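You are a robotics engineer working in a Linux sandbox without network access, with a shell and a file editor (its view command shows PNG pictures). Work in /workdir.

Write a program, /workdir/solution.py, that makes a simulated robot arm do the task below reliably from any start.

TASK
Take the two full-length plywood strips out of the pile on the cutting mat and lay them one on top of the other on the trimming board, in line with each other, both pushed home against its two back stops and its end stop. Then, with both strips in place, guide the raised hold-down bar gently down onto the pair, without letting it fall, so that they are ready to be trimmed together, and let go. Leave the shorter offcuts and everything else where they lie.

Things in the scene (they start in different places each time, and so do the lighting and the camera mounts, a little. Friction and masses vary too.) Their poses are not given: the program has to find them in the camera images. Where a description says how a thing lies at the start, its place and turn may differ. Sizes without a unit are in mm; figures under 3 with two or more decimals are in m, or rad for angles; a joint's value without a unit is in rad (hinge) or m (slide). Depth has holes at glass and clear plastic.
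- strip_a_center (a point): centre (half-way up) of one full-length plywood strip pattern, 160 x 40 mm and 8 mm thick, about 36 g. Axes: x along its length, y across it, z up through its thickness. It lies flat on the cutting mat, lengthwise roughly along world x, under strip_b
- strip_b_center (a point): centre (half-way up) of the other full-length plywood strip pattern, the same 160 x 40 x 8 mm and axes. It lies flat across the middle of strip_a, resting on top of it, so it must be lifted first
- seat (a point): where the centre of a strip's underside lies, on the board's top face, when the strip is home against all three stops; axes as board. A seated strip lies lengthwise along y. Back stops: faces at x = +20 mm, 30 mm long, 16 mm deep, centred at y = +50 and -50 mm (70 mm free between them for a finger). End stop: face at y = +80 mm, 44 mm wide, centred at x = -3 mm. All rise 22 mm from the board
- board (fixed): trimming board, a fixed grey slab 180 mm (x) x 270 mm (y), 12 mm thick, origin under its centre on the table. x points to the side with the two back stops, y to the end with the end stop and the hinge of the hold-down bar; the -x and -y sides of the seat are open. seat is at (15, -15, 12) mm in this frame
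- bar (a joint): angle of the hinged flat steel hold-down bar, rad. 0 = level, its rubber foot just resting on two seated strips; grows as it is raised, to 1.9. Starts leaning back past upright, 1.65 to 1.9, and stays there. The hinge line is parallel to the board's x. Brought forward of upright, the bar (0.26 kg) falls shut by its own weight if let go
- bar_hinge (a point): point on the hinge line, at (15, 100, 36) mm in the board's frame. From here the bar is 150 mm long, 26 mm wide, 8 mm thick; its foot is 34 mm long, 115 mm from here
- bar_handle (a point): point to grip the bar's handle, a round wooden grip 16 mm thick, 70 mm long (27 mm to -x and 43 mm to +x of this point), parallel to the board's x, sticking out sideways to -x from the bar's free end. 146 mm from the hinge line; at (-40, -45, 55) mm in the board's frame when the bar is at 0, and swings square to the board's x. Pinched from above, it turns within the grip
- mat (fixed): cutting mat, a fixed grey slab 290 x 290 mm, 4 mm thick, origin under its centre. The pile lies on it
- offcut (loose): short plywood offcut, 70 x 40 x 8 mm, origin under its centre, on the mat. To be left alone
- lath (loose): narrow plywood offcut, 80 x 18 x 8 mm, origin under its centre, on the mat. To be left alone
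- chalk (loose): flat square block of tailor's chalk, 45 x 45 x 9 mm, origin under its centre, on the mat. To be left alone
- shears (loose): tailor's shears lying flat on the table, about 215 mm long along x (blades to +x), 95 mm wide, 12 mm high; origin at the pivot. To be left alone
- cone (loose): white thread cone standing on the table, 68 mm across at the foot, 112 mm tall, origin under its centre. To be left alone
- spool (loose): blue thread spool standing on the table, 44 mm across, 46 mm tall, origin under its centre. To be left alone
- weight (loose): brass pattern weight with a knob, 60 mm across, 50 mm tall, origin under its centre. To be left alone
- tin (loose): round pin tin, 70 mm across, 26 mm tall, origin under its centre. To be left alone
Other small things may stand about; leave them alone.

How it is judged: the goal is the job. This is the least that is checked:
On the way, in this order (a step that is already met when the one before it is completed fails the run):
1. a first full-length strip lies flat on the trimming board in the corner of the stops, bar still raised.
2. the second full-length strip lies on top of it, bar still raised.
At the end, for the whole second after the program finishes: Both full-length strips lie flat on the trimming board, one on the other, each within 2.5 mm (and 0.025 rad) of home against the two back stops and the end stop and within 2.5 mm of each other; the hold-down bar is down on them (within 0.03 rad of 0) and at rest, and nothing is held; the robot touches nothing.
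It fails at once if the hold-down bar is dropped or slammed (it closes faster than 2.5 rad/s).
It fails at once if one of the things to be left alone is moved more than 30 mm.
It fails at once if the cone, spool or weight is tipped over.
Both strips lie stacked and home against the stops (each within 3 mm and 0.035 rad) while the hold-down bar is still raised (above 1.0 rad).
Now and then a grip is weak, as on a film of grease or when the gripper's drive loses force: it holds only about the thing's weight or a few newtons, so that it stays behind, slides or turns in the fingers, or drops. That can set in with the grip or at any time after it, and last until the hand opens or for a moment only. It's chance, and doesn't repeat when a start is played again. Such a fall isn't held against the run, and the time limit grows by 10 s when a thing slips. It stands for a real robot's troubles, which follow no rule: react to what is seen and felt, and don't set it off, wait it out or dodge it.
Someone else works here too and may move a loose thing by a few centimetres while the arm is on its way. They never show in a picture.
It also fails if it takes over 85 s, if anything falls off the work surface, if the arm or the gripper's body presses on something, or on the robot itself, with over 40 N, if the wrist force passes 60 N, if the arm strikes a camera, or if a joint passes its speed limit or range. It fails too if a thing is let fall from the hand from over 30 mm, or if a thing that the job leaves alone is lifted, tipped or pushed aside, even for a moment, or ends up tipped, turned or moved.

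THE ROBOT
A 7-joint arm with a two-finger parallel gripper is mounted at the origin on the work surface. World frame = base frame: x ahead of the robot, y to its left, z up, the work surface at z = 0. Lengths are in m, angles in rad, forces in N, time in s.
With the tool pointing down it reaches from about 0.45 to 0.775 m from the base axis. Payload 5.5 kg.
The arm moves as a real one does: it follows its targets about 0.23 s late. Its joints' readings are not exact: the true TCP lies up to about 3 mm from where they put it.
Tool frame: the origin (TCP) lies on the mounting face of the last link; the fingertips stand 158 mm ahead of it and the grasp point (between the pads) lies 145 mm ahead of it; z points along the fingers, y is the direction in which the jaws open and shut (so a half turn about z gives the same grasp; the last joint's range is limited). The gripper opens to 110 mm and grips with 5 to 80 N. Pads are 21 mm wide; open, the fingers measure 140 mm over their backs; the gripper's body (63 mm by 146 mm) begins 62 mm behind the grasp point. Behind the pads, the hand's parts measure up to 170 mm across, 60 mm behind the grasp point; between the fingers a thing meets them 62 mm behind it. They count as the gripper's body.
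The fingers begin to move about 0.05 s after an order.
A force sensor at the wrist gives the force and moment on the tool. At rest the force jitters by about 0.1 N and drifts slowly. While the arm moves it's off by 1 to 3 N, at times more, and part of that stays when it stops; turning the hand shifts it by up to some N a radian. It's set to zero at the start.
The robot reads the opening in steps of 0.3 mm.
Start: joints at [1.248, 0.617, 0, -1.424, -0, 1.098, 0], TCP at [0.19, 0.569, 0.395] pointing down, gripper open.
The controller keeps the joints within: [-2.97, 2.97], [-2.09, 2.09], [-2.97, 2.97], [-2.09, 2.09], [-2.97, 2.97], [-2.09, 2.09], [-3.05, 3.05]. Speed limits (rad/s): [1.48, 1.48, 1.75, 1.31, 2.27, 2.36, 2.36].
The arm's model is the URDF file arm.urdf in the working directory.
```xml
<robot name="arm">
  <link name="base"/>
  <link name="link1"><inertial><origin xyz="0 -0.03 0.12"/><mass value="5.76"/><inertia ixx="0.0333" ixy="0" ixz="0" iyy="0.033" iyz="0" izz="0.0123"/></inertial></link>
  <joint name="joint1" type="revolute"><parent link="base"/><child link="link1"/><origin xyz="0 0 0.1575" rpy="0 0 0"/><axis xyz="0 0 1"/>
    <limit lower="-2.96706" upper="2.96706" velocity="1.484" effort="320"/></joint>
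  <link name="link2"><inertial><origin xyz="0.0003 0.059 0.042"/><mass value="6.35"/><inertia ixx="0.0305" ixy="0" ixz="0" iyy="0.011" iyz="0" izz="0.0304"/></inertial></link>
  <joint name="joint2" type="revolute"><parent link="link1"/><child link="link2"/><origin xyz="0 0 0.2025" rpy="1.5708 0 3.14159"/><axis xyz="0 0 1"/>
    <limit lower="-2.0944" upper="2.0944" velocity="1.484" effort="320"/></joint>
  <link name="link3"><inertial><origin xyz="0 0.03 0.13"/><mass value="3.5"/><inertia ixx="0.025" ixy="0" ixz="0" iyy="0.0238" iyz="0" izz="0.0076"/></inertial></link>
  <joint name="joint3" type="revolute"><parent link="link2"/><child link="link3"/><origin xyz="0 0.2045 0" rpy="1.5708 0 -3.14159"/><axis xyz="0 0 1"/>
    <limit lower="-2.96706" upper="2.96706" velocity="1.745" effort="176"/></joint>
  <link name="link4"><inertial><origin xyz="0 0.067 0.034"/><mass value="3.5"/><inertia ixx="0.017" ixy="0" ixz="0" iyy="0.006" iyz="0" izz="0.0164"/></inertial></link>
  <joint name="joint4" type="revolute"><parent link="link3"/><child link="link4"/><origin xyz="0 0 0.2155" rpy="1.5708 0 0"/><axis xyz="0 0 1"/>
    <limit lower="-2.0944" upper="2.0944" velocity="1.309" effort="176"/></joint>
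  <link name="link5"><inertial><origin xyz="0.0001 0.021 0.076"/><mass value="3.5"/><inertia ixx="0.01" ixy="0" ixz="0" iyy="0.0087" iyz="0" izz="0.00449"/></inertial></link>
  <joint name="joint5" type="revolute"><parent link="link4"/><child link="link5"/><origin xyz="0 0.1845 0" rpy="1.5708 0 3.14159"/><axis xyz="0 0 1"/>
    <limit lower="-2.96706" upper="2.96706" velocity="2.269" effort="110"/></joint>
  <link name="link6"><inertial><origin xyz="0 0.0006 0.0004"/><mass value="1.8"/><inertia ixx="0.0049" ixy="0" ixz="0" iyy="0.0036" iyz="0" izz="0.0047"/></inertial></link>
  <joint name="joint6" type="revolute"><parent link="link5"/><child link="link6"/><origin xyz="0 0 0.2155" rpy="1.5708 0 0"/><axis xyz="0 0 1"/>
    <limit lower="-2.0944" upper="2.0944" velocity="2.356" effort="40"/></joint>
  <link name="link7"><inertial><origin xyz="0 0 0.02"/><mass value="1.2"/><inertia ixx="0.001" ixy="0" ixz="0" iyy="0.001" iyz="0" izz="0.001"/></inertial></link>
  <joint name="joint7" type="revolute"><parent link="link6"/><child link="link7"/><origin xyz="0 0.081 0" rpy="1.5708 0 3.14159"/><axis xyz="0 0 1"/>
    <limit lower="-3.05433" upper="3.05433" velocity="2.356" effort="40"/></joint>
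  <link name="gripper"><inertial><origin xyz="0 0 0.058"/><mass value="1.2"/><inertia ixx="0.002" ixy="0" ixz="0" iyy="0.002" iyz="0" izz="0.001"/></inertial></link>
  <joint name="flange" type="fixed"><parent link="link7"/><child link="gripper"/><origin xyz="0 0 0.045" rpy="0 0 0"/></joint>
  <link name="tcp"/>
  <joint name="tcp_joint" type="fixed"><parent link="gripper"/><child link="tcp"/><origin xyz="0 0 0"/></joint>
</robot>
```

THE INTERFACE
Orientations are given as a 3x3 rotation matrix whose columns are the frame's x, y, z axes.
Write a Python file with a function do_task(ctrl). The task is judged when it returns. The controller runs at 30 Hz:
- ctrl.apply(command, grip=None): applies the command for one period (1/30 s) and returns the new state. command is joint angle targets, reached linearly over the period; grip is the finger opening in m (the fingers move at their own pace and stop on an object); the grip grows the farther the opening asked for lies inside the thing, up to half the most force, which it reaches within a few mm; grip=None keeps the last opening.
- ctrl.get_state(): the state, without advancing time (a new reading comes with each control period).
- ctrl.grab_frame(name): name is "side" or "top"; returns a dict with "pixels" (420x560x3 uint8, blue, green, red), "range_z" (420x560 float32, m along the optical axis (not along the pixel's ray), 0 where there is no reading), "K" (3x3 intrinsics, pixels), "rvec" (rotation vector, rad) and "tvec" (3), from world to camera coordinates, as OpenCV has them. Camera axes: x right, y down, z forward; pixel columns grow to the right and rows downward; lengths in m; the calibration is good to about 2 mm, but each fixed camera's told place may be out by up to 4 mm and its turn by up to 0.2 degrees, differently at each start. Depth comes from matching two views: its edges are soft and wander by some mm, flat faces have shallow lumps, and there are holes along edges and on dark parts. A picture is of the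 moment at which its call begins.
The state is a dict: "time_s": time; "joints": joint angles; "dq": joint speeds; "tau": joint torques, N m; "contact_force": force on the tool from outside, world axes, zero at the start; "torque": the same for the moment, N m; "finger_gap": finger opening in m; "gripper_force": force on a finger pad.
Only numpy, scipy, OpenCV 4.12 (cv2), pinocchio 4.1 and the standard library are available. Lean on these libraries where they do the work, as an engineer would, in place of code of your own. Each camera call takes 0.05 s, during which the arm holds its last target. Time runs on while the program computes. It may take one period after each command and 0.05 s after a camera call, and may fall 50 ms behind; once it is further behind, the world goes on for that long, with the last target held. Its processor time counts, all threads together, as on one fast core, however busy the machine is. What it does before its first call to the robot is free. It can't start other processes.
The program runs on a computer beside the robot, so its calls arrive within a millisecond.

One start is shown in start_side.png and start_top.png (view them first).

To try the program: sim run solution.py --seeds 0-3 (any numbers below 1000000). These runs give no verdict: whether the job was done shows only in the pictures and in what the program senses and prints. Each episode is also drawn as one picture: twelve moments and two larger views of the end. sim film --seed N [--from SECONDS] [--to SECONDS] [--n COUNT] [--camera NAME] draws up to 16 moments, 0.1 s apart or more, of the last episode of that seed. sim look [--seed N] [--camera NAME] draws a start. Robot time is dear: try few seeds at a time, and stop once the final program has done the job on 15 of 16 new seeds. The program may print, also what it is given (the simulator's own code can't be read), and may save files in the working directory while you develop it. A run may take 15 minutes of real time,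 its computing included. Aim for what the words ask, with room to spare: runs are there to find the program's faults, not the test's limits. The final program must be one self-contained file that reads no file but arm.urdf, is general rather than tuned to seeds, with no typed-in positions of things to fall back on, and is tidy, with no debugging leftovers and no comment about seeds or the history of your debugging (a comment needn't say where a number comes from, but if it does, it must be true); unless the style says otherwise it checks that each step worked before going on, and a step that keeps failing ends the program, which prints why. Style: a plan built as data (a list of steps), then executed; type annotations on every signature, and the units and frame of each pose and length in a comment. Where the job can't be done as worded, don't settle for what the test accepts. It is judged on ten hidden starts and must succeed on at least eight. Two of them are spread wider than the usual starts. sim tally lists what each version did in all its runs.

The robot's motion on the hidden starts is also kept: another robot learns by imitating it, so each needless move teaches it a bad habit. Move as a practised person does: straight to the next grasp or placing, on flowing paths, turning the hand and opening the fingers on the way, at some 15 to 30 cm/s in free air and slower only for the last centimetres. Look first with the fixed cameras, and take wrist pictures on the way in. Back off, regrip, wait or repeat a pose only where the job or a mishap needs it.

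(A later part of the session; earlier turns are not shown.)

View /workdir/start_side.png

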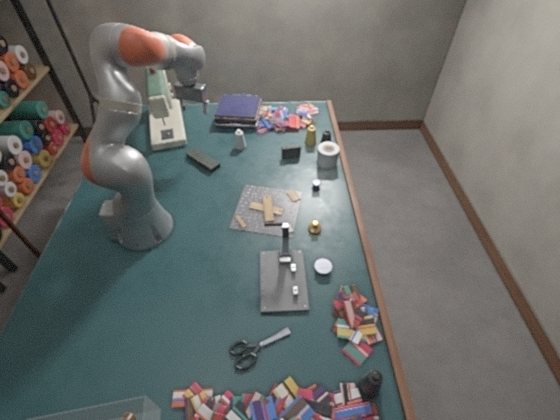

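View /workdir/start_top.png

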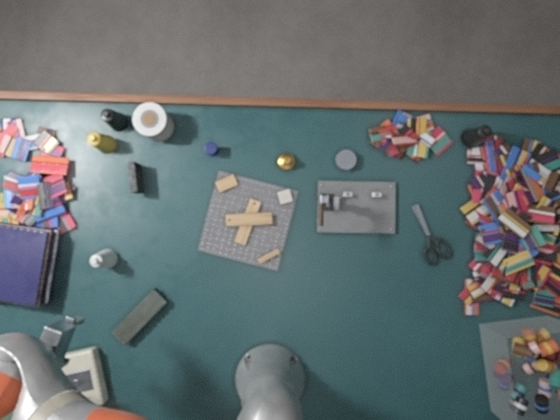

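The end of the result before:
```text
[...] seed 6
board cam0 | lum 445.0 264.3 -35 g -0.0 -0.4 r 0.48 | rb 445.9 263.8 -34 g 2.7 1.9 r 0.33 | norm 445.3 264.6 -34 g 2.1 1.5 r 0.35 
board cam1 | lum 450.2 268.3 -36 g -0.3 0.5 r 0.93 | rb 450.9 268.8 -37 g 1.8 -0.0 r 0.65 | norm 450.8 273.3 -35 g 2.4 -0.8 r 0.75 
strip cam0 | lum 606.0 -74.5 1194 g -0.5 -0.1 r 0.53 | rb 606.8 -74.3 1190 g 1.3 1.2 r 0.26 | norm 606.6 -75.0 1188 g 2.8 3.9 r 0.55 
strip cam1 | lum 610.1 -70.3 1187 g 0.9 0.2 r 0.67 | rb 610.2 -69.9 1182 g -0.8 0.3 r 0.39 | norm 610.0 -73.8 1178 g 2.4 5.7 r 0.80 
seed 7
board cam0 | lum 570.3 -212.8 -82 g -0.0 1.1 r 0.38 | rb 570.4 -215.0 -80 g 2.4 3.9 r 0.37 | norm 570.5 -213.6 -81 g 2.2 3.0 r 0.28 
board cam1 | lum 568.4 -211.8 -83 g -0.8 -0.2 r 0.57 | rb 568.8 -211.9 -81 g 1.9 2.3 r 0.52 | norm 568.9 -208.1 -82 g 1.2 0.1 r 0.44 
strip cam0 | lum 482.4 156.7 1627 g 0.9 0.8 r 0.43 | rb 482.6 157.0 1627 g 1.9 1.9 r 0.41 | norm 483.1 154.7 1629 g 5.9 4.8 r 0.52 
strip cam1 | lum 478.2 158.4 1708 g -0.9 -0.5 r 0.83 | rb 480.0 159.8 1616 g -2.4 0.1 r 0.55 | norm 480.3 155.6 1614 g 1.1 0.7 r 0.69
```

```bash
cd /workdir; cat > dev/ident.py <<'E'
import numpy as np, pinocchio as pin, pickle, cv2
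M=pin.buildModelFromUrdf('arm.urdf'); D=M.createData(); F=M.getFrameId('tcp')
def fk(q):
    pin.framesForwardKinematics(M,D,q); T=D.oMf[F]; return T.translation+T.rotation[:,2]*.158,T.rotation.copy()
def ik(p,q):
    R=pin.rpy.rpyToMatrix(np.pi,0,p[3]); t=p[:3]-R[:,2]*.158; q=q.copy(); k=[0,1,3,4,5,6]
    for i in range(10):
        J=pin.computeFrameJacobian(M,D,q,F,pin.LOCAL_WORLD_ALIGNED); pin.framesForwardKinematics(M,D,q);T=D.oMf[F]
        e=np.r_[t-T.translation,pin.log3(R@T.rotation.T)]
        if abs(e).max()<1e-6: break
        q[k]+=np.linalg.solve(J[:,k],e)
    return q
def do_task(ctrl):
    s=ctrl.get_state(); q=s['joints'].copy(); p,R=fk(q); print(p,R); cur=np.r_[p,np.arctan2(R[1,0],R[0,0])]
    log=[];fr=[]
    def step(p,g=None):
        nonlocal q,cur,s
        q=ik(p,q); cur=p.copy(); s=ctrl.apply(q,g)
        log.append(dict(s,cmd=p.copy(),qc=q.copy(),tip=fk(s['joints'])[0],g=g)); return s
    def go(p,T,g=None,look=0):
        a=cur.copy(); n=int(T*30)
        for i in range(1,n+1):
            u=i/n; step(a+(p-a)*(3*u*u-2*u**3),g)
            if look and i%look==0:
                for c in ('top','side'): fr.append(dict(ctrl.grab_frame(c),name=c,t=s['time_s'],q=s['joints']))
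    def hold(T,g=None):
        for i in range(int(T*30)): step(cur,g)
    yaw=1.711+np.pi*round((cur[3]-1.711)/np.pi)
    go(np.array([.5205,-.1135,.12,yaw]),3.6,.07,look=18); go(np.array([.5205,-.1135,.04,yaw]),.8,look=12); hold(1)
    step(cur+[0,0,-.005,0]); hold(1)
    step(cur+[.005,0,0,0]); hold(1); step(cur+[-.005,0,0,0]); hold(.7)
    f0=s['contact_force'].copy()
    while s['contact_force'][2]-f0[2]<4 and cur[2]>.005: step(cur+[0,0,-.01/30,0])
    z=fk(s['joints'])[0][2]; c=cur.copy(); c[2]=z; step(c); hold(.7)
    c[2]=z-.0005; step(c); hold(.7)
    c[2]=z+.001; step(c); hold(.5)
    for g in (.040,.039,.038,.037,.035,.030): hold(.5,g)
    go(cur+[0,0,.05,0],.7); hold(.5)
    for c in ('top','side'): fr.append(dict(ctrl.grab_frame(c),name=c,t=s['time_s'],q=s['joints']))
    go(cur+[0,0,-.05,0],1); hold(.5); hold(.6,.07); go(cur+[0,0,.05,0],.7)
    pickle.dump((log,fr),open('data/ident.pkl','wb'))
E
sim run dev/ident.py --seeds 4; cat > dev/plot.py <<'E'
import numpy as np, cv2
def plot(t,panels,path,W=1700,H=230):
    ims=[]
    cols=[(0,0,220),(0,150,0),(220,0,0),(0,0,0),(200,0,200),(0,160,220)]
    for name,Y in panels:
        Y=np.asarray(Y,float).reshape(len(t),-1); im=np.full((H,W,3),255,np.uint8)
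        lo,hi=Y.min(),Y.max()+1e-9
        X=(t-t[0])/(t[-1]-t[0])*(W-70)+60
        for s in range(int(t[0])+1,int(t[-1])+1):
            x=int((s-t[0])/(t[-1]-t[0])*(W-70)+60); cv2.line(im,(x,0),(x,H),(225,)*3); cv2.putText(im,str(s),(x,H-3),0,.35,(0,0,0))
        for v in np.linspace(lo,hi,5):
            y=int(H-15-(v-lo)/(hi-lo)*(H-30)); cv2.line(im,(60,y),(W,y),(225,)*3); cv2.putText(im,f'{v:.4g}',(0,y),0,.4,(0,0,0))
        for k in range(Y.shape[1]):
            cv2.polylines(im,[np.c_[X,H-15-(Y[:,k]-lo)/(hi-lo)*(H-30)].astype(np.int32)],False,cols[k],1,cv2.LINE_AA)
        cv2.putText(im,name,(70,14),0,.5,(0,0,0)); ims.append(im)
    cv2.imwrite(path,np.vstack(ims))
E
python3 - <<'E'
import pickle,numpy as np
log,fr=pickle.load(open('/workdir/data/ident.pkl','rb'))
for i,l in enumerate(log):
    if i>128 or i%4==0: print(i,f"{l['time_s']:.3f}",np.round(l['cmd'][[0,2]]*1000,2),np.round(l['tip'][[0,2]]*1000,2),np.round(l['contact_force'],1),l['g'],round(l['finger_gap']*1000,1),round(l['gripper_force'],1)) if (i<400 and (i%2==0 or 160<i<178 or 330<i<375)) or i%3==0 else None
E
```

```text
seed 4: ran (22.0 s)
  peaks (forces smoothed over 0.04 s; joint_speed as a share of its limit): {'wrist_N': 45.7, 'joint_speed': 0.48}
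  printed:
    [0.19033851 0.56903782 0.23700865] [[-3.17211245e-01 -9.48354773e-01  5.00540708e-04]
     [-9.48353568e-01  3.17211640e-01  1.51195070e-03]
     [-1.59264300e-03  4.91819725e-06 -9.99998732e-01]]
seed 4 drawn, picture: /workdir/pics/film_9_4.png
1 run
0 0.033 [190.42 236.98] [190.34 237.01] [ 0.1 -0.1 -0.1] 0.07 110.6 0.0
4 0.167 [192.4  236.28] [190.43 236.98] [0.1 0.1 0.3] 0.07 80.3 0.0
8 0.300 [196.83 234.71] [191.46 236.54] [ 0.5 -0.3  0.3] 0.07 70.7 0.0
12 0.433 [203.54 232.33] [194.49 235.52] [-0.5  1.5  0.2] 0.07 70.1 0.0
16 0.567 [212.3  229.22] [199.75 233.7 ] [-1.1  0.8 -0.9] 0.07 70.1 0.0
20 0.800 [222.93 225.46] [211.49 229.65] [1.1 0.4 1.4] 0.07 70.1 0.0
24 0.933 [235.22 221.1 ] [218.08 227.27] [-0.   2.3 -0.2] 0.07 70.1 0.0
28 1.067 [248.97 216.23] [228.34 223.73] [1.1 2.  2.3] 0.07 70.1 0.0
32 1.200 [263.98 210.91] [240.96 219.38] [-0.4  0.2 -1. ] 0.07 70.1 0.0
36 1.433 [280.04 205.22] [265.73 210.73] [ 4.  -1.9 -0.5] 0.07 70.1 0.0
40 1.567 [296.96 199.22] [275.06 207.28] [-0.2  0.5  0.2] 0.07 70.1 0.0
44 1.700 [314.53 192.99] [288.3  202.64] [-0.2  0.1 -0.5] 0.07 70.1 0.0
48 1.833 [332.56 186.61] [304.63 196.99] [2.4 1.  0.4] 0.07 70.1 0.0
52 1.967 [350.83 180.13] [322.19 190.84] [1.5 0.2 0.4] 0.07 70.1 0.0
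56 2.200 [369.16 173.63] [348.97 181.19] [ 0.7 -0.2  0.6] 0.07 70.1 0.0
60 2.333 [387.34 167.19] [361.08 176.84] [-0.7  1.2 -0.8] 0.07 70.1 0.0
64 2.467 [405.16 160.88] [377.25 171.25] [ 1.3 -1.4  0.8] 0.07 70.1 0.0
68 2.600 [422.43 154.75] [394.59 165.12] [-0.2 -1.5 -0.1] 0.07 70.1 0.0
72 2.833 [438.95 148.9 ] [423.64 154.88] [ 4.  -3.  -0.4] 0.07 70.1 0.0
76 2.967 [454.51 143.39] [433.56 151.08] [-0.   3.8  0.3] 0.07 70.1 0.0
80 3.100 [468.91 138.28] [446.14 146.75] [-0.  -0.2 -0.2] 0.07 70.1 0.0
84 3.233 [481.96 133.66] [460.1  141.87] [ 2.5 -0.6 -1.1] 0.07 70.1 0.0
88 3.367 [493.44 129.59] [473.58 137.09] [3.1 0.1 1.1] 0.07 70.1 0.0
92 3.600 [503.16 126.14] [491.57 130.53] [2.5 0.4 0.3] 0.07 70.1 0.0
96 3.733 [510.92 123.39] [498.43 128.  ] [ 2.7 -0.6  1.1] 0.07 70.1 0.0
100 3.867 [516.52 121.41] [505.94 125.33] [ 1.3 -1.  -0.3] 0.07 70.1 0.0
104 4.000 [519.75 120.27] [512.39 122.99] [ 1.2 -2.8 -0.9] 0.07 70.1 0.0
108 4.233 [520.5  119.59] [518.87 120.6 ] [ 2.5 -1.8 -0.5] None 70.1 0.0
112 4.367 [520.5  111.03] [520.03 119.78] [ 1.7 -1.1  0.1] None 70.1 0.0
116 4.500 [520.5   94.69] [520.46 115.04] [ 1.8 -1.   0.6] None 70.1 0.0
120 4.733 [520.5   75.01] [520.6   92.62] [ 2.7 -1.7 -0.8] None 70.1 0.0
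124 4.867 [520.5   56.45] [520.65  81.65] [2.7 0.5 2.1] None 70.1 0.0
128 5.000 [520.5   43.44] [520.7   67.26] [ 1.7 -0.3  0.2] None 70.1 0.0
129 5.033 [520.5   41.57] [520.69  63.46] [ 1.2 -0.6 -0.5] None 70.1 0.0
130 5.067 [520.5   40.41] [520.67  59.78] [ 1.2  0.5 -1.3] None 70.1 0.0
132 5.233 [520.5  40. ] [520.5   46.13] [ 2.1 -1.6 -1.9] None 70.1 0.0
134 5.300 [520.5  40. ] [520.46  43.49] [ 1.7 -0.7 -0.3] None 70.1 0.0
135 5.333 [520.5  40. ] [520.46  42.62] [ 1.9 -1.4 -0.5] None 70.1 0.0
136 5.367 [520.5  40. ] [520.46  41.95] [ 1.  -0.6 -0.5] None 70.1 0.0
138 5.433 [520.5  40. ] [520.47  41.08] [ 1.2 -0.3 -0.3] None 70.1 0.0
140 5.500 [520.5  40. ] [520.49  40.6 ] [ 1.8 -1.   0.1] None 70.1 0.0
141 5.533 [520.5  40. ] [520.49  40.44] [ 1.8 -1.1 -0.3] None 70.1 0.0
142 5.567 [520.5  40. ] [520.49  40.33] [ 1.8 -0.7  0.2] None 70.1 0.0
144 5.633 [520.5  40. ] [520.5   40.18] [ 1.8 -0.7  0.2] None 70.1 0.0
146 5.700 [520.5  40. ] [520.5  40.1] [ 1.7 -1.   0.1] None 70.1 0.0
147 5.733 [520.5  40. ] [520.5   40.07] [ 1.7 -1.1 -0.1] None 70.1 0.0
148 5.767 [520.5  40. ] [520.5   40.05] [ 1.6 -0.8  0. ] None 70.1 0.0
150 5.833 [520.5  40. ] [520.5   40.03] [ 1.7 -1.   0.2] None 70.1 0.0
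152 5.900 [520.5  40. ] [520.5   40.02] [ 1.7 -1.   0.1] None 70.1 0.0
153 5.933 [520.5  40. ] [520.5   40.01] [ 1.5 -0.8  0.1] None 70.1 0.0
154 5.967 [520.5  40. ] [520.5   40.01] [ 1.7 -1.  -0.2] None 70.1 0.0
156 6.033 [520.5  40. ] [520.5   40.01] [ 1.9 -0.9  0.1] None 70.1 0.0
158 6.100 [520.5  40. ] [520.5  40. ] [ 1.5 -0.6 -0.1] None 70.1 0.0
159 6.133 [520.5  40. ] [520.5  40. ] [ 1.6 -0.5  0.1] None 70.1 0.0
160 6.167 [520.5  40. ] [520.5  40. ] [ 1.5 -0.6 -0.2] None 70.1 0.0
161 6.200 [520.5  40. ] [520.5  40. ] [ 1.7 -0.8  0.1] None 70.1 0.0
162 6.233 [520.5  35. ] [520.5  40. ] [ 1.6 -1.  -0.1] None 70.1 0.0
163 6.267 [520.5  35. ] [520.49  39.99] [ 1.6 -0.8  0.2] None 70.1 0.0
164 6.300 [520.5  35. ] [520.54  39.78] [ 1.4 -1.1  1.2] None 70.1 0.0
165 6.333 [520.5  35. ] [520.57  39.18] [ 0.9 -1.2  0.4] None 70.1 0.0
166 6.367 [520.5  35. ] [520.55  38.44] [ 1.  -1.2  0.3] None 70.1 0.0
167 6.400 [520.5  35. ] [520.52  37.73] [ 1.8 -1.6  0.2] None 70.1 0.0
168 6.433 [520.5  35. ] [520.5   37.12] [ 1.1 -1.4 -0.7] None 70.1 0.0
169 6.467 [520.5  35. ] [520.49  36.63] [ 1.3 -1.3 -0.6] None 70.1 0.0
170 6.500 [520.5  35. ] [520.48  36.24] [ 1.5 -0.7 -0.5] None 70.1 0.0
171 6.533 [520.5  35. ] [520.48  35.94] [ 1.8 -1.1 -0.1] None 70.1 0.0
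172 6.567 [520.5  35. ] [520.49  35.7 ] [ 1.5 -0.7  0.2] None 70.1 0.0
173 6.600 [520.5  35. ] [520.49  35.53] [ 1.6 -0.8  0.4] None 70.1 0.0
174 6.633 [520.5  35. ] [520.49  35.39] [ 1.5 -1.4  0.3] None 70.1 0.0
175 6.667 [520.5  35. ] [520.49  35.29] [ 1.7 -1.3  0.2] None 70.1 0.0
176 6.700 [520.5  35. ] [520.49  35.22] [ 1.8 -1.4  0. ] None 70.1 0.0
177 6.733 [520.5  35. ] [520.49  35.16] [ 1.9 -1.   0.1] None 70.1 0.0
178 6.767 [520.5  35. ] [520.49  35.12] [ 1.8 -1.3  0.2] None 70.1 0.0
180 6.833 [520.5  35. ] [520.5   35.07] [ 1.8 -1.2  0.1] None 70.1 0.0
182 6.900 [520.5  35. ] [520.5   35.04] [ 2.1 -1.1  0.1] None 70.1 0.0
183 6.933 [520.5  35. ] [520.5   35.03] [ 2.1 -1.   0.1] None 70.1 0.0
184 6.967 [520.5  35. ] [520.5   35.02] [ 1.8 -1.2  0.1] None 70.1 0.0
186 7.033 [520.5  35. ] [520.5   35.01] [ 1.7 -1.3  0.2] None 70.1 0.0
188 7.100 [520.5  35. ] [520.5  35. ] [ 1.8 -1.5  0.4] None 70.1 0.0
189 7.133 [520.5  35. ] [520.5  35. ] [ 1.8 -1.5  0.3] None 70.1 0.0
190 7.167 [520.5  35. ] [520.5  35. ] [ 1.7 -1.4  0.3] None 70.1 0.0
192 7.233 [520.5  35. ] [520.5  35. ] [ 2.  -1.2  0.3] None 70.1 0.0
194 7.300 [525.5  35. ] [520.5  35. ] [ 1.8 -1.3  0.4] None 70.1 0.0
195 7.333 [525.5  35. ] [520.71  34.99] [ 1.3 -1.   0.4] None 70.1 0.0
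196 7.367 [525.5  35. ] [521.32  34.99] [ 1.7 -1.2  0. ] None 70.1 0.0
198 7.433 [525.5  35. ] [522.79  35.01] [ 1.7 -0.8 -0.2] None 70.1 0.0
200 7.500 [525.5  35. ] [523.89  35.01] [ 1.3 -1.1 -0.1] None 70.1 0.0
201 7.533 [525.5  35. ] [524.27  35.  ] [ 1.6 -0.9 -0.1] None 70.1 0.0
202 7.567 [525.5  35. ] [524.57  35.  ] [ 1.6 -1.   0.3] None 70.1 0.0
204 7.633 [525.5  35. ] [524.97  35.  ] [ 1.4 -1.  -0.4] None 70.1 0.0
206 7.700 [525.5  35. ] [525.21  35.  ] [ 1.7 -1.  -0.3] None 70.1 0.0
207 7.733 [525.5  35. ] [525.28  35.  ] [ 1.5 -1.1 -0.3] None 70.1 0.0
208 7.767 [525.5  35. ] [525.34  35.  ] [ 1.6 -1.1 -0.2] None 70.1 0.0
210 7.833 [525.5  35. ] [525.42  35.  ] [ 1.8 -1.1 -0.5] None 70.1 0.0
212 7.900 [525.5  35. ] [525.45  35.  ] [ 2.  -0.7 -0.6] None 70.1 0.0
213 7.933 [525.5  35. ] [525.47  35.  ] [ 1.6 -0.7 -0.4] None 70.1 0.0
214 7.967 [525.5  35. ] [525.48  35.  ] [ 1.8 -0.9 -0.5] None 70.1 0.0
216 8.033 [525.5  35. ] [525.49  35.  ] [ 1.7 -0.7 -0.3] None 70.1 0.0
218 8.100 [525.5  35. ] [525.49  35.  ] [ 1.7 -0.9 -0.4] None 70.1 0.0
219 8.133 [525.5  35. ] [525.5  35. ] [ 1.9 -0.8 -0.7] None 70.1 0.0
220 8.167 [525.5  35. ] [525.5  35. ] [ 1.7 -1.  -0.5] None 70.1 0.0
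222 8.233 [525.5  35. ] [525.5  35. ] [ 1.8 -0.9 -0.5] None 70.1 0.0
224 8.300 [520.5  35. ] [525.5  35. ] [ 1.8 -0.7 -0.5] None 70.1 0.0
225 8.333 [520.5  35. ] [525.5  35. ] [ 2.1 -0.5 -0.4] None 70.1 0.0
226 8.367 [520.5  35. ] [525.3   35.01] [ 2.6 -0.6 -0.4] None 70.1 0.0
228 8.433 [520.5  35. ] [523.9   34.98] [ 1.3 -0.8 -0.2] None 70.1 0.0
230 8.500 [520.5  35. ] [522.61  34.99] [ 0.5 -0.9 -0.3] None 70.1 0.0
231 8.533 [520.5  35. ] [522.17  35.01] [ 1.  -1.3 -0.3] None 70.1 0.0
232 8.567 [520.5  35. ] [521.78  35.01] [ 1.1 -1.1 -0.5] None 70.1 0.0
234 8.633 [520.5  35. ] [521.21  35.  ] [ 1.4 -1.6 -0.3] None 70.1 0.0
236 8.700 [520.5  35. ] [520.9  35. ] [ 1.8 -1.3 -0.3] None 70.1 0.0
237 8.733 [520.5  35. ] [520.79  35.  ] [ 1.8 -1.4 -0.3] None 70.1 0.0
238 8.767 [520.5  35. ] [520.72  35.  ] [ 1.6 -1.2 -0.2] None 70.1 0.0
240 8.833 [520.5  35. ] [520.62  35.  ] [ 1.5 -1.3 -0. ] None 70.1 0.0
242 8.900 [520.5  35. ] [520.57  35.  ] [ 1.7 -1.4  0. ] None 70.1 0.0
243 8.933 [520.5  35. ] [520.55  35.  ] [ 1.7 -1.5 -0. ] None 70.1 0.0
244 8.967 [520.5  35. ] [520.54  35.  ] [ 1.9 -1.6  0. ] None 70.1 0.0
246 9.033 [520.5   34.67] [520.52  35.  ] [ 1.9 -1.5  0.1] None 70.1 0.0
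248 9.100 [520.5  34. ] [520.52  34.99] [ 1.8 -1.4  0.3] None 70.1 0.0
249 9.133 [520.5   33.67] [520.51  34.93] [ 1.9 -1.5  0.3] None 70.1 0.0
250 9.167 [520.5   33.33] [520.52  34.83] [ 1.5 -1.4  0.8] None 70.1 0.0
252 9.233 [520.5   32.67] [520.51  34.48] [ 2.  -1.4  0.5] None 70.1 0.0
254 9.300 [520.5  32. ] [520.51  34.01] [ 1.7 -1.3  0.1] None 70.1 0.0
255 9.333 [520.5   31.67] [520.51  33.74] [ 1.8 -1.2  0.4] None 70.1 0.0
256 9.367 [520.5   31.33] [520.51  33.45] [ 1.6 -1.2  0.3] None 70.1 0.0
258 9.433 [520.5   30.67] [520.51  32.84] [ 1.2 -0.6 -0. ] None 70.1 0.0
260 9.500 [520.5  30. ] [520.5   32.21] [ 1.6 -1.4  0.2] None 70.1 0.0
261 9.533 [520.5   29.67] [520.5   31.89] [ 1.7 -1.1  0.7] None 70.1 0.0
262 9.567 [520.5   29.33] [520.51  31.56] [ 1.4 -1.6  0.5] None 70.1 0.0
264 9.633 [520.5   28.67] [520.51  30.91] [ 2.  -1.   0.3] None 70.1 0.0
266 9.700 [520.5  28. ] [520.5   30.25] [ 1.6 -1.2  0.4] None 70.1 0.0
267 9.733 [520.5   27.67] [520.5   29.91] [ 1.5 -1.4  0.1] None 70.1 0.0
268 9.767 [520.5   27.33] [520.5   29.58] [ 1.5 -1.1  0.2] None 70.1 0.0
270 9.833 [520.5   26.67] [520.51  28.92] [ 2.  -1.3 -0.1] None 70.1 0.0
272 9.900 [520.5  26. ] [520.5   28.25] [ 0.8 -1.5  0.2] None 70.1 0.0
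273 9.933 [520.5   25.67] [520.5   27.92] [ 1.7 -1.3  0.3] None 70.1 0.0
274 9.967 [520.5   25.33] [520.5   27.59] [ 1.8 -1.8  0.3] None 70.1 0.0
276 10.033 [520.5   24.67] [520.5   26.92] [ 1.2 -1.2 -0.3] None 70.1 0.0
278 10.100 [520.5  24. ] [520.5   26.25] [ 1.4 -0.7 -0.1] None 70.1 0.0
279 10.133 [520.5   23.67] [520.5   25.92] [ 1.4 -1.1  0.2] None 70.1 0.0
280 10.167 [520.5   23.33] [520.5   25.58] [ 1.6 -1.2  0.4] None 70.1 0.0
282 10.233 [520.5   22.67] [520.51  24.92] [ 1.6 -0.3  0.1] None 70.1 0.0
284 10.300 [520.5  22. ] [520.5   24.25] [ 1.3 -1.   0. ] None 70.1 0.0
285 10.333 [520.5   21.67] [520.5   23.92] [ 0.8 -1.4  0.1] None 70.1 0.0
286 10.367 [520.5   21.33] [520.51  23.59] [ 1.4 -1.1 -0.1] None 70.1 0.0
288 10.433 [520.5   20.67] [520.5   22.92] [ 0.9 -1.   0.2] None 70.1 0.0
290 10.500 [520.5  20. ] [520.5   22.26] [ 1.  -1.4  0. ] None 70.1 0.0
291 10.533 [520.5   19.67] [520.5   21.92] [ 1.1 -1.2  0.1] None 70.1 0.0
292 10.567 [520.5   19.33] [520.5   21.58] [ 1.8 -0.9  0. ] None 70.1 0.0
294 10.633 [520.5   18.67] [520.5   20.92] [ 1.1 -1.3 -0.3] None 70.1 0.0
296 10.700 [520.5  18. ] [520.5   20.25] [ 1.7 -1.1 -0.1] None 70.1 0.0
297 10.733 [520.5   17.67] [520.5   19.92] [ 1.6 -1.6 -0.2] None 70.1 0.0
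298 10.767 [520.5   17.33] [520.5   19.58] [ 1.4 -1.4 -0.2] None 70.1 0.0
300 10.833 [520.5   16.67] [520.5   18.92] [ 1.8 -1.3 -0.1] None 70.1 0.0
302 10.900 [520.5  16. ] [520.5   18.25] [ 1.  -0.7  0.2] None 70.1 0.0
303 10.933 [520.5   15.67] [520.5   17.92] [ 1.8 -0.5 -0.1] None 70.1 0.0
304 10.967 [520.5   15.33] [520.5   17.58] [ 2.  -0.9  0.5] None 70.1 0.0
306 11.033 [520.5   14.67] [520.5   16.92] [ 1.7 -0.9  0.5] None 70.1 0.0
308 11.100 [520.5  14. ] [520.5   16.25] [ 1.4 -0.7 -0. ] None 70.1 0.0
309 11.133 [520.5   13.67] [520.5   15.92] [ 1.4 -0.7  0.5] None 70.1 0.0
310 11.167 [520.5   13.33] [520.5   15.59] [ 1.4 -1.2  0.5] None 70.1 0.0
312 11.233 [520.5   12.67] [520.51  14.92] [ 1.4 -1.   0.4] None 70.1 0.0
314 11.300 [520.5  12. ] [520.5   14.25] [ 1.1 -1.   0.1] None 70.1 0.0
315 11.333 [520.5   11.67] [520.5   13.92] [ 1.3 -1.2 -0.1] None 70.1 0.0
316 11.367 [520.5   11.33] [520.5   13.59] [ 0.8 -0.7  0.3] None 70.1 0.0
318 11.433 [520.5   10.67] [520.5   12.92] [ 1.4 -0.8  0. ] None 70.1 0.0
320 11.500 [520.5  10. ] [520.5   12.25] [ 2.1 -1.  -0.2] None 70.1 0.0
321 11.533 [520.5    9.67] [520.5   11.92] [ 1.4 -0.6 -0.3] None 70.1 0.0
322 11.567 [520.5    9.33] [520.5   11.59] [ 1.4 -1.2 -0.2] None 70.1 0.0
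324 11.633 [520.5   11.26] [520.55  11.13] [-9.2  0.9 33.1] None 69.8 16.6
326 11.700 [520.5   11.26] [520.57  11.07] [-14.3   2.3  47.2] None 69.8 23.8
327 11.733 [520.5   11.26] [520.59  11.12] [-11.5   1.7  38.2] None 69.8 19.1
328 11.767 [520.5   11.26] [520.56  11.16] [-9.7  1.1 31.1] None 69.8 15.5
330 11.833 [520.5   11.26] [520.56  11.23] [-6.   0.4 20.3] None 69.8 10.1
331 11.867 [520.5   11.26] [520.54  11.25] [-4.5  0.3 16.6] None 69.8 8.3
332 11.900 [520.5   11.26] [520.53  11.27] [-3.6 -0.1 13.5] None 69.8 6.8
333 11.933 [520.5   11.26] [520.52  11.29] [-2.9 -0.  11.5] None 69.8 5.7
334 11.967 [520.5   11.26] [520.51  11.3 ] [-2.2 -0.4  9.7] None 69.8 4.9
335 12.000 [520.5   11.26] [520.5  11.3] [-1.5 -0.3  8.5] None 69.8 4.2
336 12.033 [520.5   11.26] [520.5   11.31] [-1.1 -0.5  7.5] None 69.8 3.8
337 12.067 [520.5   11.26] [520.5   11.32] [-0.9 -0.2  6.8] None 69.8 3.4
338 12.100 [520.5   11.26] [520.49  11.32] [-0.8 -0.5  6.2] None 69.8 3.1
339 12.133 [520.5   11.26] [520.49  11.33] [-0.7 -0.6  6.1] None 69.8 2.9
340 12.167 [520.5   11.26] [520.49  11.33] [-0.2 -0.6  5.7] None 69.8 2.8
341 12.200 [520.5   11.26] [520.48  11.33] [-0.3 -0.5  5.4] None 69.8 2.7
342 12.233 [520.5   11.26] [520.49  11.33] [-0.3 -0.4  5.1] None 69.8 2.6
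343 12.267 [520.5   11.26] [520.49  11.33] [-0.2 -0.5  4.9] None 69.8 2.5
344 12.300 [520.5   11.26] [520.49  11.34] [-0.2 -0.7  5. ] None 69.8 2.5
345 12.333 [520.5   11.26] [520.49  11.34] [-0.3 -0.5  4.8] None 69.8 2.5
346 12.367 [520.5   10.76] [520.49  11.34] [-0.  -0.6  5. ] None 69.8 2.4
347 12.400 [520.5   10.76] [520.49  11.33] [-0.1 -0.7  4.9] None 69.8 2.4
348 12.433 [520.5   10.76] [520.5   11.31] [-0.9 -0.5  7.1] None 69.8 3.5
349 12.467 [520.5   10.76] [520.53  11.29] [-1.8 -0.2 10.7] None 69.8 5.4
350 12.500 [520.5   10.76] [520.54  11.27] [-2.8 -0.  13.9] None 69.8 6.9
351 12.533 [520.5   10.76] [520.55  11.25] [-3.6 -0.  16.4] None 69.8 8.2
352 12.567 [520.5   10.76] [520.56  11.24] [-4.5  0.2 18.4] None 69.8 9.1
353 12.600 [520.5   10.76] [520.57  11.23] [-4.8  0.4 19.7] None 69.8 9.9
354 12.633 [520.5   10.76] [520.57  11.22] [-5.3  0.4 20.9] None 69.8 10.5
355 12.667 [520.5   10.76] [520.58  11.22] [-5.7  0.6 21.8] None 69.8 10.9
356 12.700 [520.5   10.76] [520.58  11.21] [-6.1  0.5 22.7] None 69.8 11.2
357 12.733 [520.5   10.76] [520.58  11.21] [-6.   0.6 22.9] None 69.8 11.5
358 12.767 [520.5   10.76] [520.58  11.2 ] [-6.3  0.6 23.4] None 69.8 11.7
359 12.800 [520.5   10.76] [520.58  11.2 ] [-6.3  0.5 23.5] None 69.8 11.8
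360 12.833 [520.5   10.76] [520.59  11.2 ] [-6.2  0.5 23.6] None 69.8 11.9
361 12.867 [520.5   10.76] [520.59  11.2 ] [-6.4  0.5 24. ] None 69.8 12.0
362 12.900 [520.5   10.76] [520.59  11.2 ] [-6.5  0.7 24.2] None 69.8 12.0
363 12.933 [520.5   10.76] [520.59  11.2 ] [-6.6  0.8 24.1] None 69.8 12.1
364 12.967 [520.5   10.76] [520.58  11.19] [-6.6  0.8 24.4] None 69.8 12.1
365 13.000 [520.5   10.76] [520.59  11.2 ] [-6.7  0.7 24.5] None 69.8 12.1
366 13.033 [520.5   10.76] [520.59  11.2 ] [-6.7  0.9 24.3] None 69.8 12.1
367 13.067 [520.5   10.76] [520.58  11.19] [-6.6  0.5 24.3] None 69.8 12.1
368 13.100 [520.5   12.26] [520.59  11.2 ] [-6.7  0.8 24.1] None 69.8 12.2
369 13.133 [520.5   12.26] [520.58  11.2 ] [-6.7  0.5 24.1] None 69.8 12.1
370 13.167 [520.5   12.26] [520.55  11.25] [-5.   0.4 17.5] None 69.8 8.7
371 13.200 [520.5   12.26] [520.52  11.33] [-1.1 -0.2  6.4] None 69.8 3.1
372 13.233 [520.5   12.26] [520.52  11.41] [ 1.8 -0.7 -0.1] None 69.8 0.0
373 13.267 [520.5   12.26] [520.53  11.52] [ 1.6 -0.8  0.5] None 69.8 0.0
374 13.300 [520.5   12.26] [520.52  11.66] [ 1.8 -0.7  0.5] None 70.1 0.0
375 13.333 [520.5   12.26] [520.52  11.79] [ 1.3 -0.6  0.3] None 70.1 0.0
376 13.367 [520.5   12.26] [520.51  11.89] [ 1.6 -0.5  0.2] None 70.1 0.0
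378 13.433 [520.5   12.26] [520.51  12.05] [ 1.8 -0.3  0. ] None 70.1 0.0
380 13.500 [520.5   12.26] [520.51  12.14] [ 1.5 -0.8 -0.1] None 70.1 0.0
381 13.533 [520.5   12.26] [520.5   12.17] [ 1.5 -0.8 -0.1] None 70.1 0.0
382 13.567 [520.5   12.26] [520.5   12.19] [ 1.8 -0.8 -0. ] None 70.1 0.0
384 13.633 [520.5   12.26] [520.5   12.22] [ 1.8 -0.8  0.2] 0.04 70.1 0.0
386 13.700 [520.5   12.26] [520.5   12.24] [ 1.6 -0.7  0.1] 0.04 60.8 0.0
387 13.733 [520.5   12.26] [520.5   12.25] [ 1.7 -0.8  0.1] 0.04 51.2 0.0
388 13.767 [520.5   12.26] [520.51  12.25] [ 1.6 -0.7 -0.2] 0.04 45.4 0.0
390 13.833 [520.5   12.26] [520.51  12.25] [ 1.8 -0.6  0. ] 0.04 41.3 0.1
392 13.900 [520.5   12.26] [520.51  12.25] [ 1.9 -0.7 -0. ] 0.04 40.4 0.1
393 13.933 [520.5   12.26] [520.51  12.26] [ 1.9 -0.5  0.1] 0.04 40.2 0.1
394 13.967 [520.5   12.26] [520.51  12.26] [ 2.1 -0.7 -0. ] 0.04 40.2 0.1
396 14.033 [520.5   12.26] [520.51  12.25] [ 1.8 -0.9  0.1] 0.04 40.2 0.1
398 14.100 [520.5   12.26] [520.51  12.26] [ 1.7 -0.8 -0.1] 0.04 39.9 0.1
399 14.133 [520.5   12.26] [520.51  12.26] [ 1.8 -0.9  0.1] 0.039 39.9 0.1
402 14.233 [520.5   12.26] [520.5   12.26] [ 1.8 -0.6  0.2] 0.039 39.6 29.5
405 14.333 [520.5   12.26] [520.5   12.26] [ 1.8 -0.8 -0.3] 0.039 39.6 29.7
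408 14.433 [520.5   12.26] [520.5   12.26] [ 1.7 -0.7  0.1] 0.039 39.6 29.7
411 14.533 [520.5   12.26] [520.49  12.26] [ 1.9 -0.7  0.3] 0.039 39.6 29.7
414 14.633 [520.5   12.26] [520.5   12.25] [ 1.8 -0.6  0.2] 0.038 39.6 29.7
417 14.733 [520.5   12.26] [520.5   12.26] [ 1.7 -0.6  0. ] 0.038 39.6 40.0
420 14.833 [520.5   12.26] [520.49  12.26] [ 1.6 -0.8  0.2] 0.038 39.6 40.0
423 14.933 [520.5   12.26] [520.5   12.26] [ 1.8 -0.6  0. ] 0.038 39.6 40.0
426 15.033 [520.5   12.26] [520.5   12.26] [ 1.6 -0.5  0.1] 0.038 39.6 40.0
429 15.133 [520.5   12.26] [520.49  12.25] [ 1.8 -0.8 -0.1] 0.037 39.6 40.0
432 15.233 [520.5   12.26] [520.5   12.26] [ 1.7 -0.8  0.2] 0.037 39.6 40.0
435 15.333 [520.5   12.26] [520.49  12.26] [ 1.8 -1.  -0. ] 0.037 39.6 40.0
438 15.433 [520.5   12.26] [520.49  12.26] [ 1.6 -0.9  0.1] 0.037 39.6 40.0
441 15.533 [520.5   12.26] [520.49  12.26] [ 1.6 -0.9 -0.2] 0.037 39.6 40.0
444 15.633 [520.5   12.26] [520.5   12.25] [ 1.6 -0.8  0.1] 0.035 39.6 40.0
447 15.733 [520.5   12.26] [520.49  12.26] [ 1.7 -0.7 -0.1] 0.035 39.6 40.0
450 15.833 [520.5   12.26] [520.49  12.25] [ 1.6 -0.8  0.1] 0.035 39.6 40.0
453 15.933 [520.5   12.26] [520.49  12.26] [ 1.8 -0.8  0.1] 0.035 39.6 40.0
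456 16.033 [520.5   12.26] [520.49  12.26] [ 1.8 -0.8  0.2] 0.035 39.6 40.0
459 16.133 [520.5   12.26] [520.49  12.26] [ 1.7 -0.9  0.2] 0.03 39.6 40.0
462 16.233 [520.5   12.26] [520.49  12.26] [ 1.4 -0.8  0. ] 0.03 39.6 40.0
465 16.333 [520.5   12.26] [520.49  12.26] [ 1.8 -0.9  0.1] 0.03 39.6 40.0
468 16.433 [520.5   12.26] [520.49  12.26] [ 1.7 -0.9  0. ] 0.03 39.6 40.0
471 16.533 [520.5   12.26] [520.5   12.26] [ 1.6 -0.9  0.1] 0.03 39.6 40.0
474 16.633 [520.5   12.59] [520.49  12.26] [ 1.8 -0.7  0.1] None 39.6 40.0
477 16.733 [520.5   17.01] [520.48  12.35] [ 1.6 -0.7 -0.9] None 39.6 40.0
480 16.833 [520.5   25.22] [520.42  13.77] [ 0.9 -1.  -0.7] None 39.6 40.0
483 16.933 [520.5   35.47] [520.42  17.99] [ 2.1 -0.8 -0.3] None 39.6 40.0
486 17.033 [520.5   46.02] [520.47  25.03] [ 3.6 -0.9 -0.2] None 39.6 40.0
489 17.133 [520.5   55.11] [520.54  33.98] [ 1.  -1.9 -0.6] None 39.6 40.0
492 17.233 [520.5   60.98] [520.61  43.42] [ 2.  -1.5  0. ] None 39.6 40.0
495 17.333 [520.5   62.26] [520.65  51.73] [ 2.  -0.2  0.3] None 39.6 40.0
498 17.433 [520.5   62.26] [520.65  57.35] [ 1.3 -1.4 -0.1] None 39.6 40.0
501 17.533 [520.5   62.26] [520.59  60.16] [ 1.3 -0.2  0.2] None 39.6 40.0
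504 17.633 [520.5   62.26] [520.54  61.38] [ 1.6 -1.4 -0.3] None 39.6 40.0
507 17.733 [520.5   62.26] [520.51  61.89] [ 2.1 -1.  -0.3] None 39.6 40.0
510 17.933 [520.5  62.1] [520.48  62.19] [ 1.7 -0.8 -0.5] None 39.6 40.0
513 18.033 [520.5   59.83] [520.51  62.17] [ 1.7 -0.7 -0.3] None 39.6 40.0
516 18.133 [520.5   55.36] [520.52  61.45] [ 1.9 -1.   0.2] None 39.6 40.0
519 18.233 [520.5  49.3] [520.54  59.23] [ 2.3 -1.2 -0.4] None 39.6 40.0
522 18.333 [520.5   42.23] [520.56  55.29] [ 2.2 -1.5 -1.3] None 39.6 40.0
525 18.433 [520.5   34.76] [520.56  49.85] [ 0.8 -0.8  0.3] None 39.6 40.0
528 18.533 [520.5  27.5] [520.57  43.38] [ 2.2 -1.6 -0.3] None 39.6 40.0
531 18.633 [520.5   21.03] [520.56  36.4 ] [ 1.4 -0.5  0.2] None 39.6 40.0
534 18.733 [520.5   15.96] [520.55  29.48] [ 2.  -1.3 -0.3] None 39.6 40.0
537 18.833 [520.5  12.9] [520.52  23.22] [ 1.9 -1.2 -1.1] None 39.6 40.0
540 18.933 [520.5   12.26] [520.48  18.2 ] [ 1.6 -0.9 -0.4] None 39.6 40.0
543 19.033 [520.5   12.26] [520.45  14.99] [ 1.5 -1.  -0.4] None 39.6 40.0
546 19.133 [520.5   12.26] [520.45  13.41] [ 1.3 -0.9 -1.3] None 39.6 40.0
549 19.233 [520.5   12.26] [520.47  12.73] [ 1.5 -0.6 -0.5] None 39.6 40.0
552 19.333 [520.5   12.26] [520.48  12.44] [ 1.7 -1.4 -0.5] None 39.6 40.0
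555 19.433 [520.5   12.26] [520.48  12.33] [ 1.9 -1.1 -0.5] 0.07 39.6 40.0
558 19.533 [520.5   12.26] [520.5   12.29] [ 1.5 -1.   0.3] 0.07 58.5 0.0
561 19.633 [520.5   12.26] [520.5   12.27] [ 1.7 -1.2  0.2] 0.07 68.7 0.0
564 19.733 [520.5   12.26] [520.5   12.27] [ 1.6 -0.9  0.2] 0.07 69.8 0.0
567 19.833 [520.5   12.26] [520.5   12.26] [ 1.5 -1.   0.4] 0.07 69.8 0.0
570 19.933 [520.5   12.26] [520.49  12.26] [ 1.4 -0.8  0.2] 0.07 70.1 0.0
573 20.033 [520.5   12.59] [520.5   12.26] [ 1.7 -1.   0.3] None 70.1 0.0
576 20.133 [520.5   17.01] [520.46  12.36] [ 1.6 -0.7 -0.2] None 70.1 0.0
579 20.233 [520.5   25.22] [520.44  13.78] [ 1.9 -0.5 -0.2] None 70.1 0.0
582 20.333 [520.5   35.47] [520.43  18.  ] [ 1.3 -0.9 -0.3] None 70.1 0.0
585 20.433 [520.5   46.02] [520.48  25.05] [ 2.  -1.1 -1. ] None 70.1 0.0
588 20.533 [520.5   55.11] [520.56  33.99] [ 1.4 -2.2  0.1] None 70.1 0.0
591 20.633 [520.5   60.98] [520.63  43.43] [ 0.9 -1.2  0.3] None 70.1 0.0
```

```bash
cd /workdir; python3 - <<'E'
import pickle,numpy as np,cv2
log,fr=pickle.load(open('data/ident.pkl','rb'))
T=[cv2.resize(f['pixels'][130:310,190:400],None,fx=2,fy=2) for f in fr if f['name']=='top']
S=[cv2.resize(f['pixels'][110:290,160:370],None,fx=2,fy=2) for f in fr if f['name']=='side']
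cv2.imwrite('pics/a.png',np.vstack([np.hstack(T[1:5]),np.hstack(T[5:9]),np.hstack(S[5:9])]))
E
```

View /workdir/pics/a.png

View /workdir/pics/film_9_4.png

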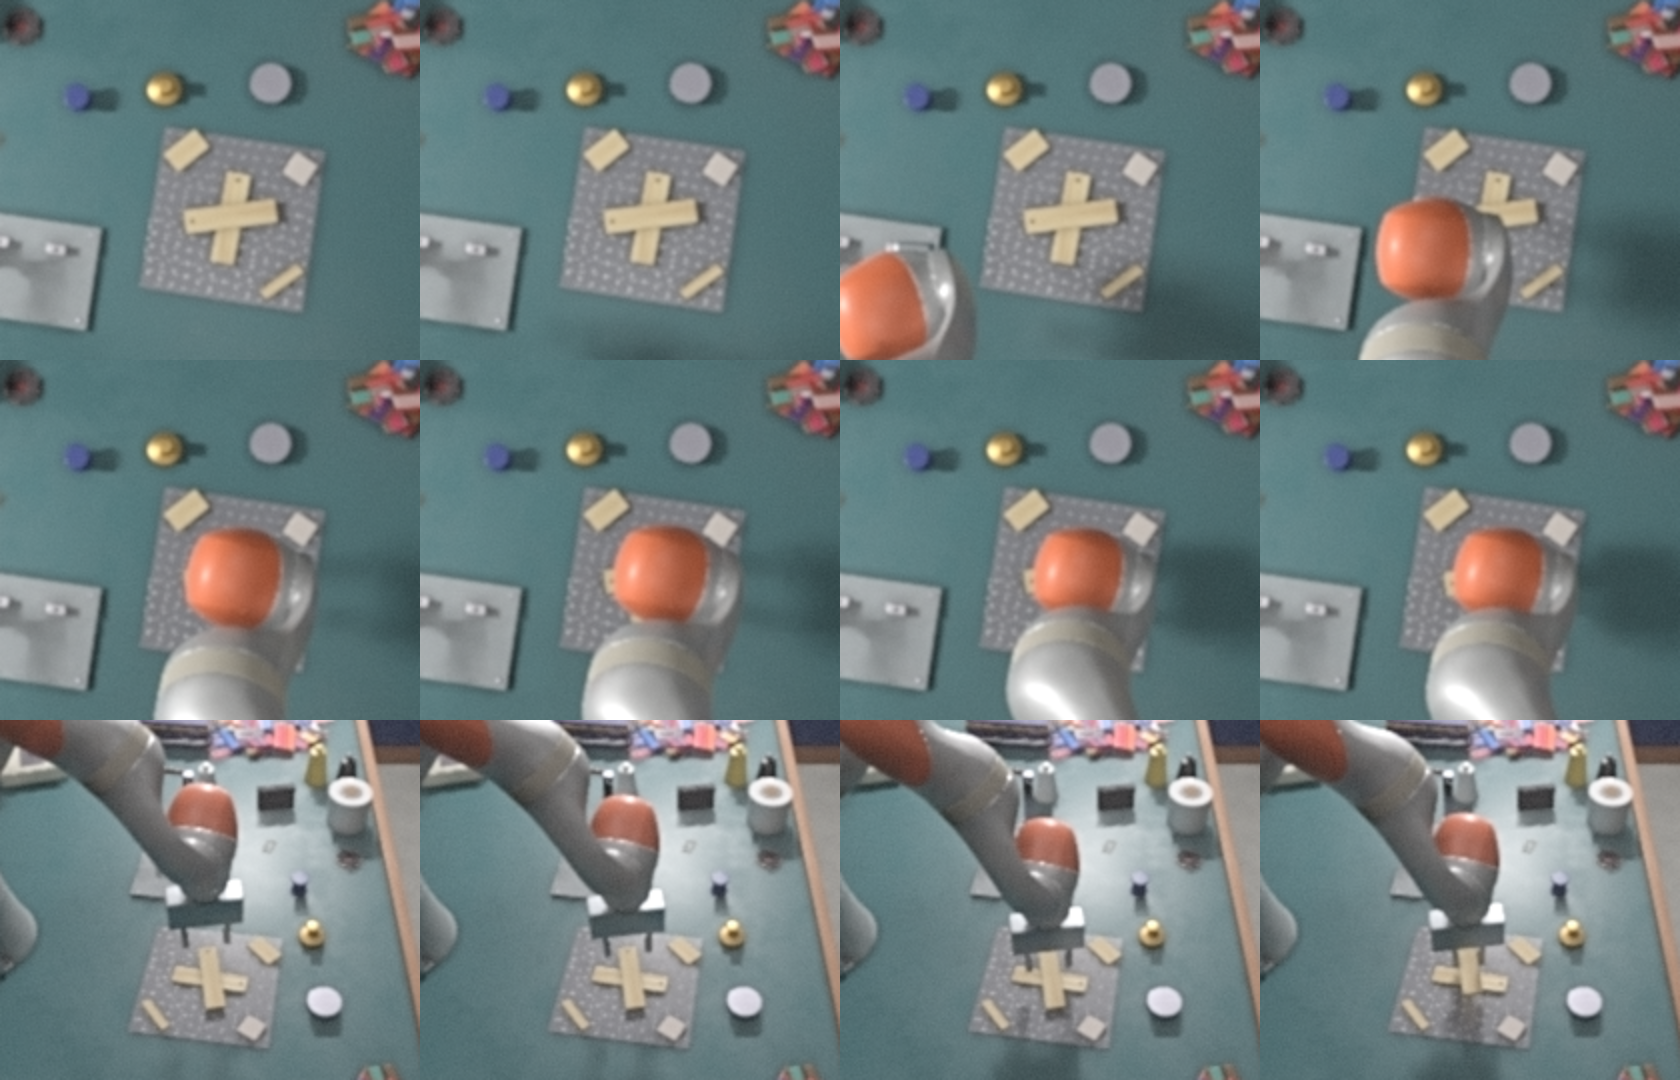

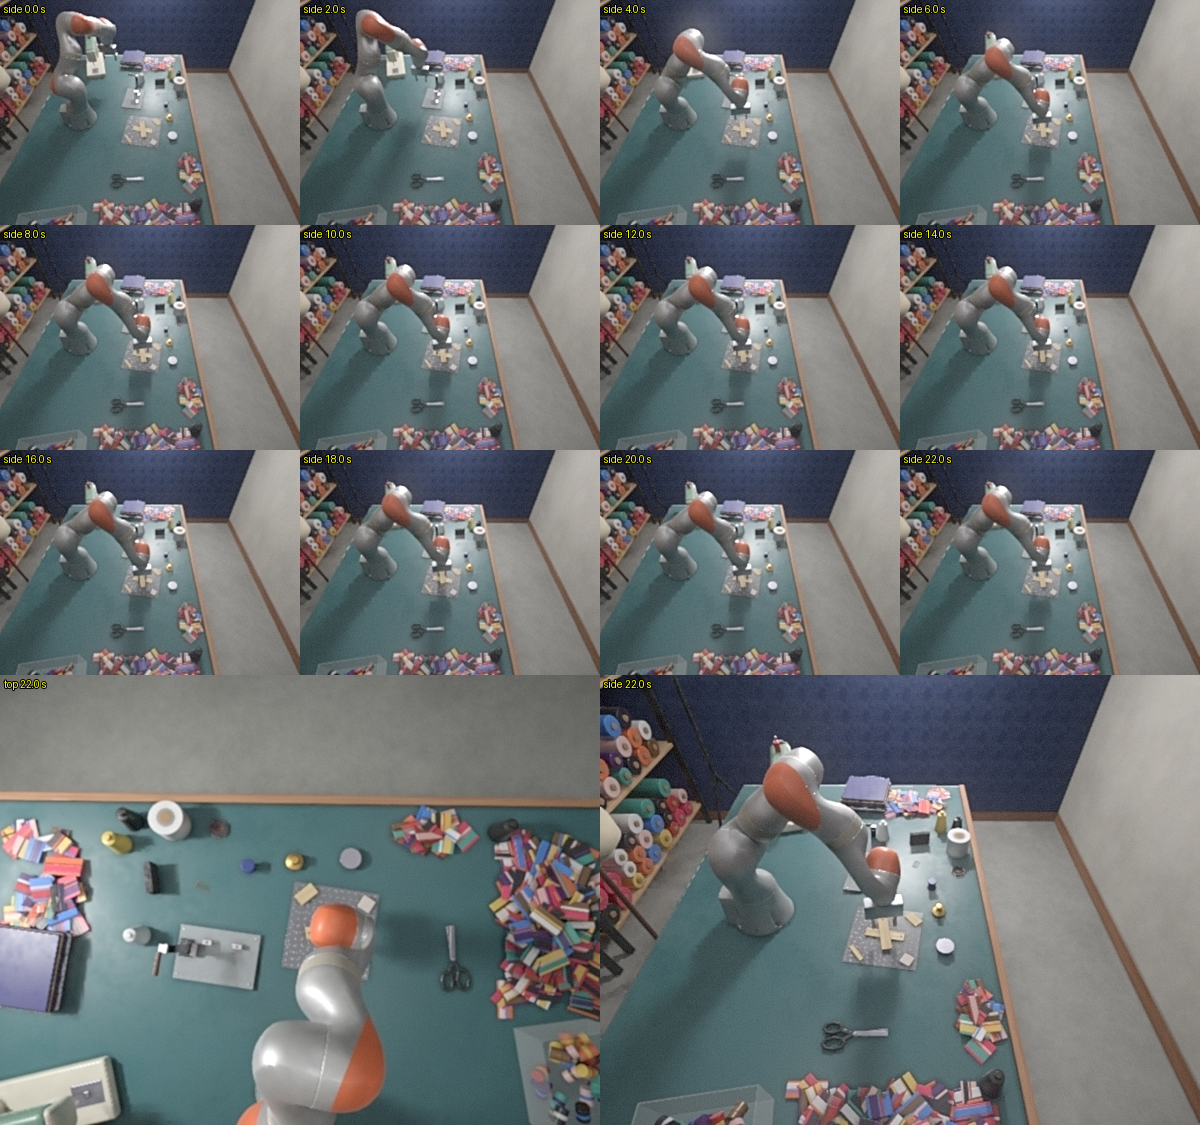

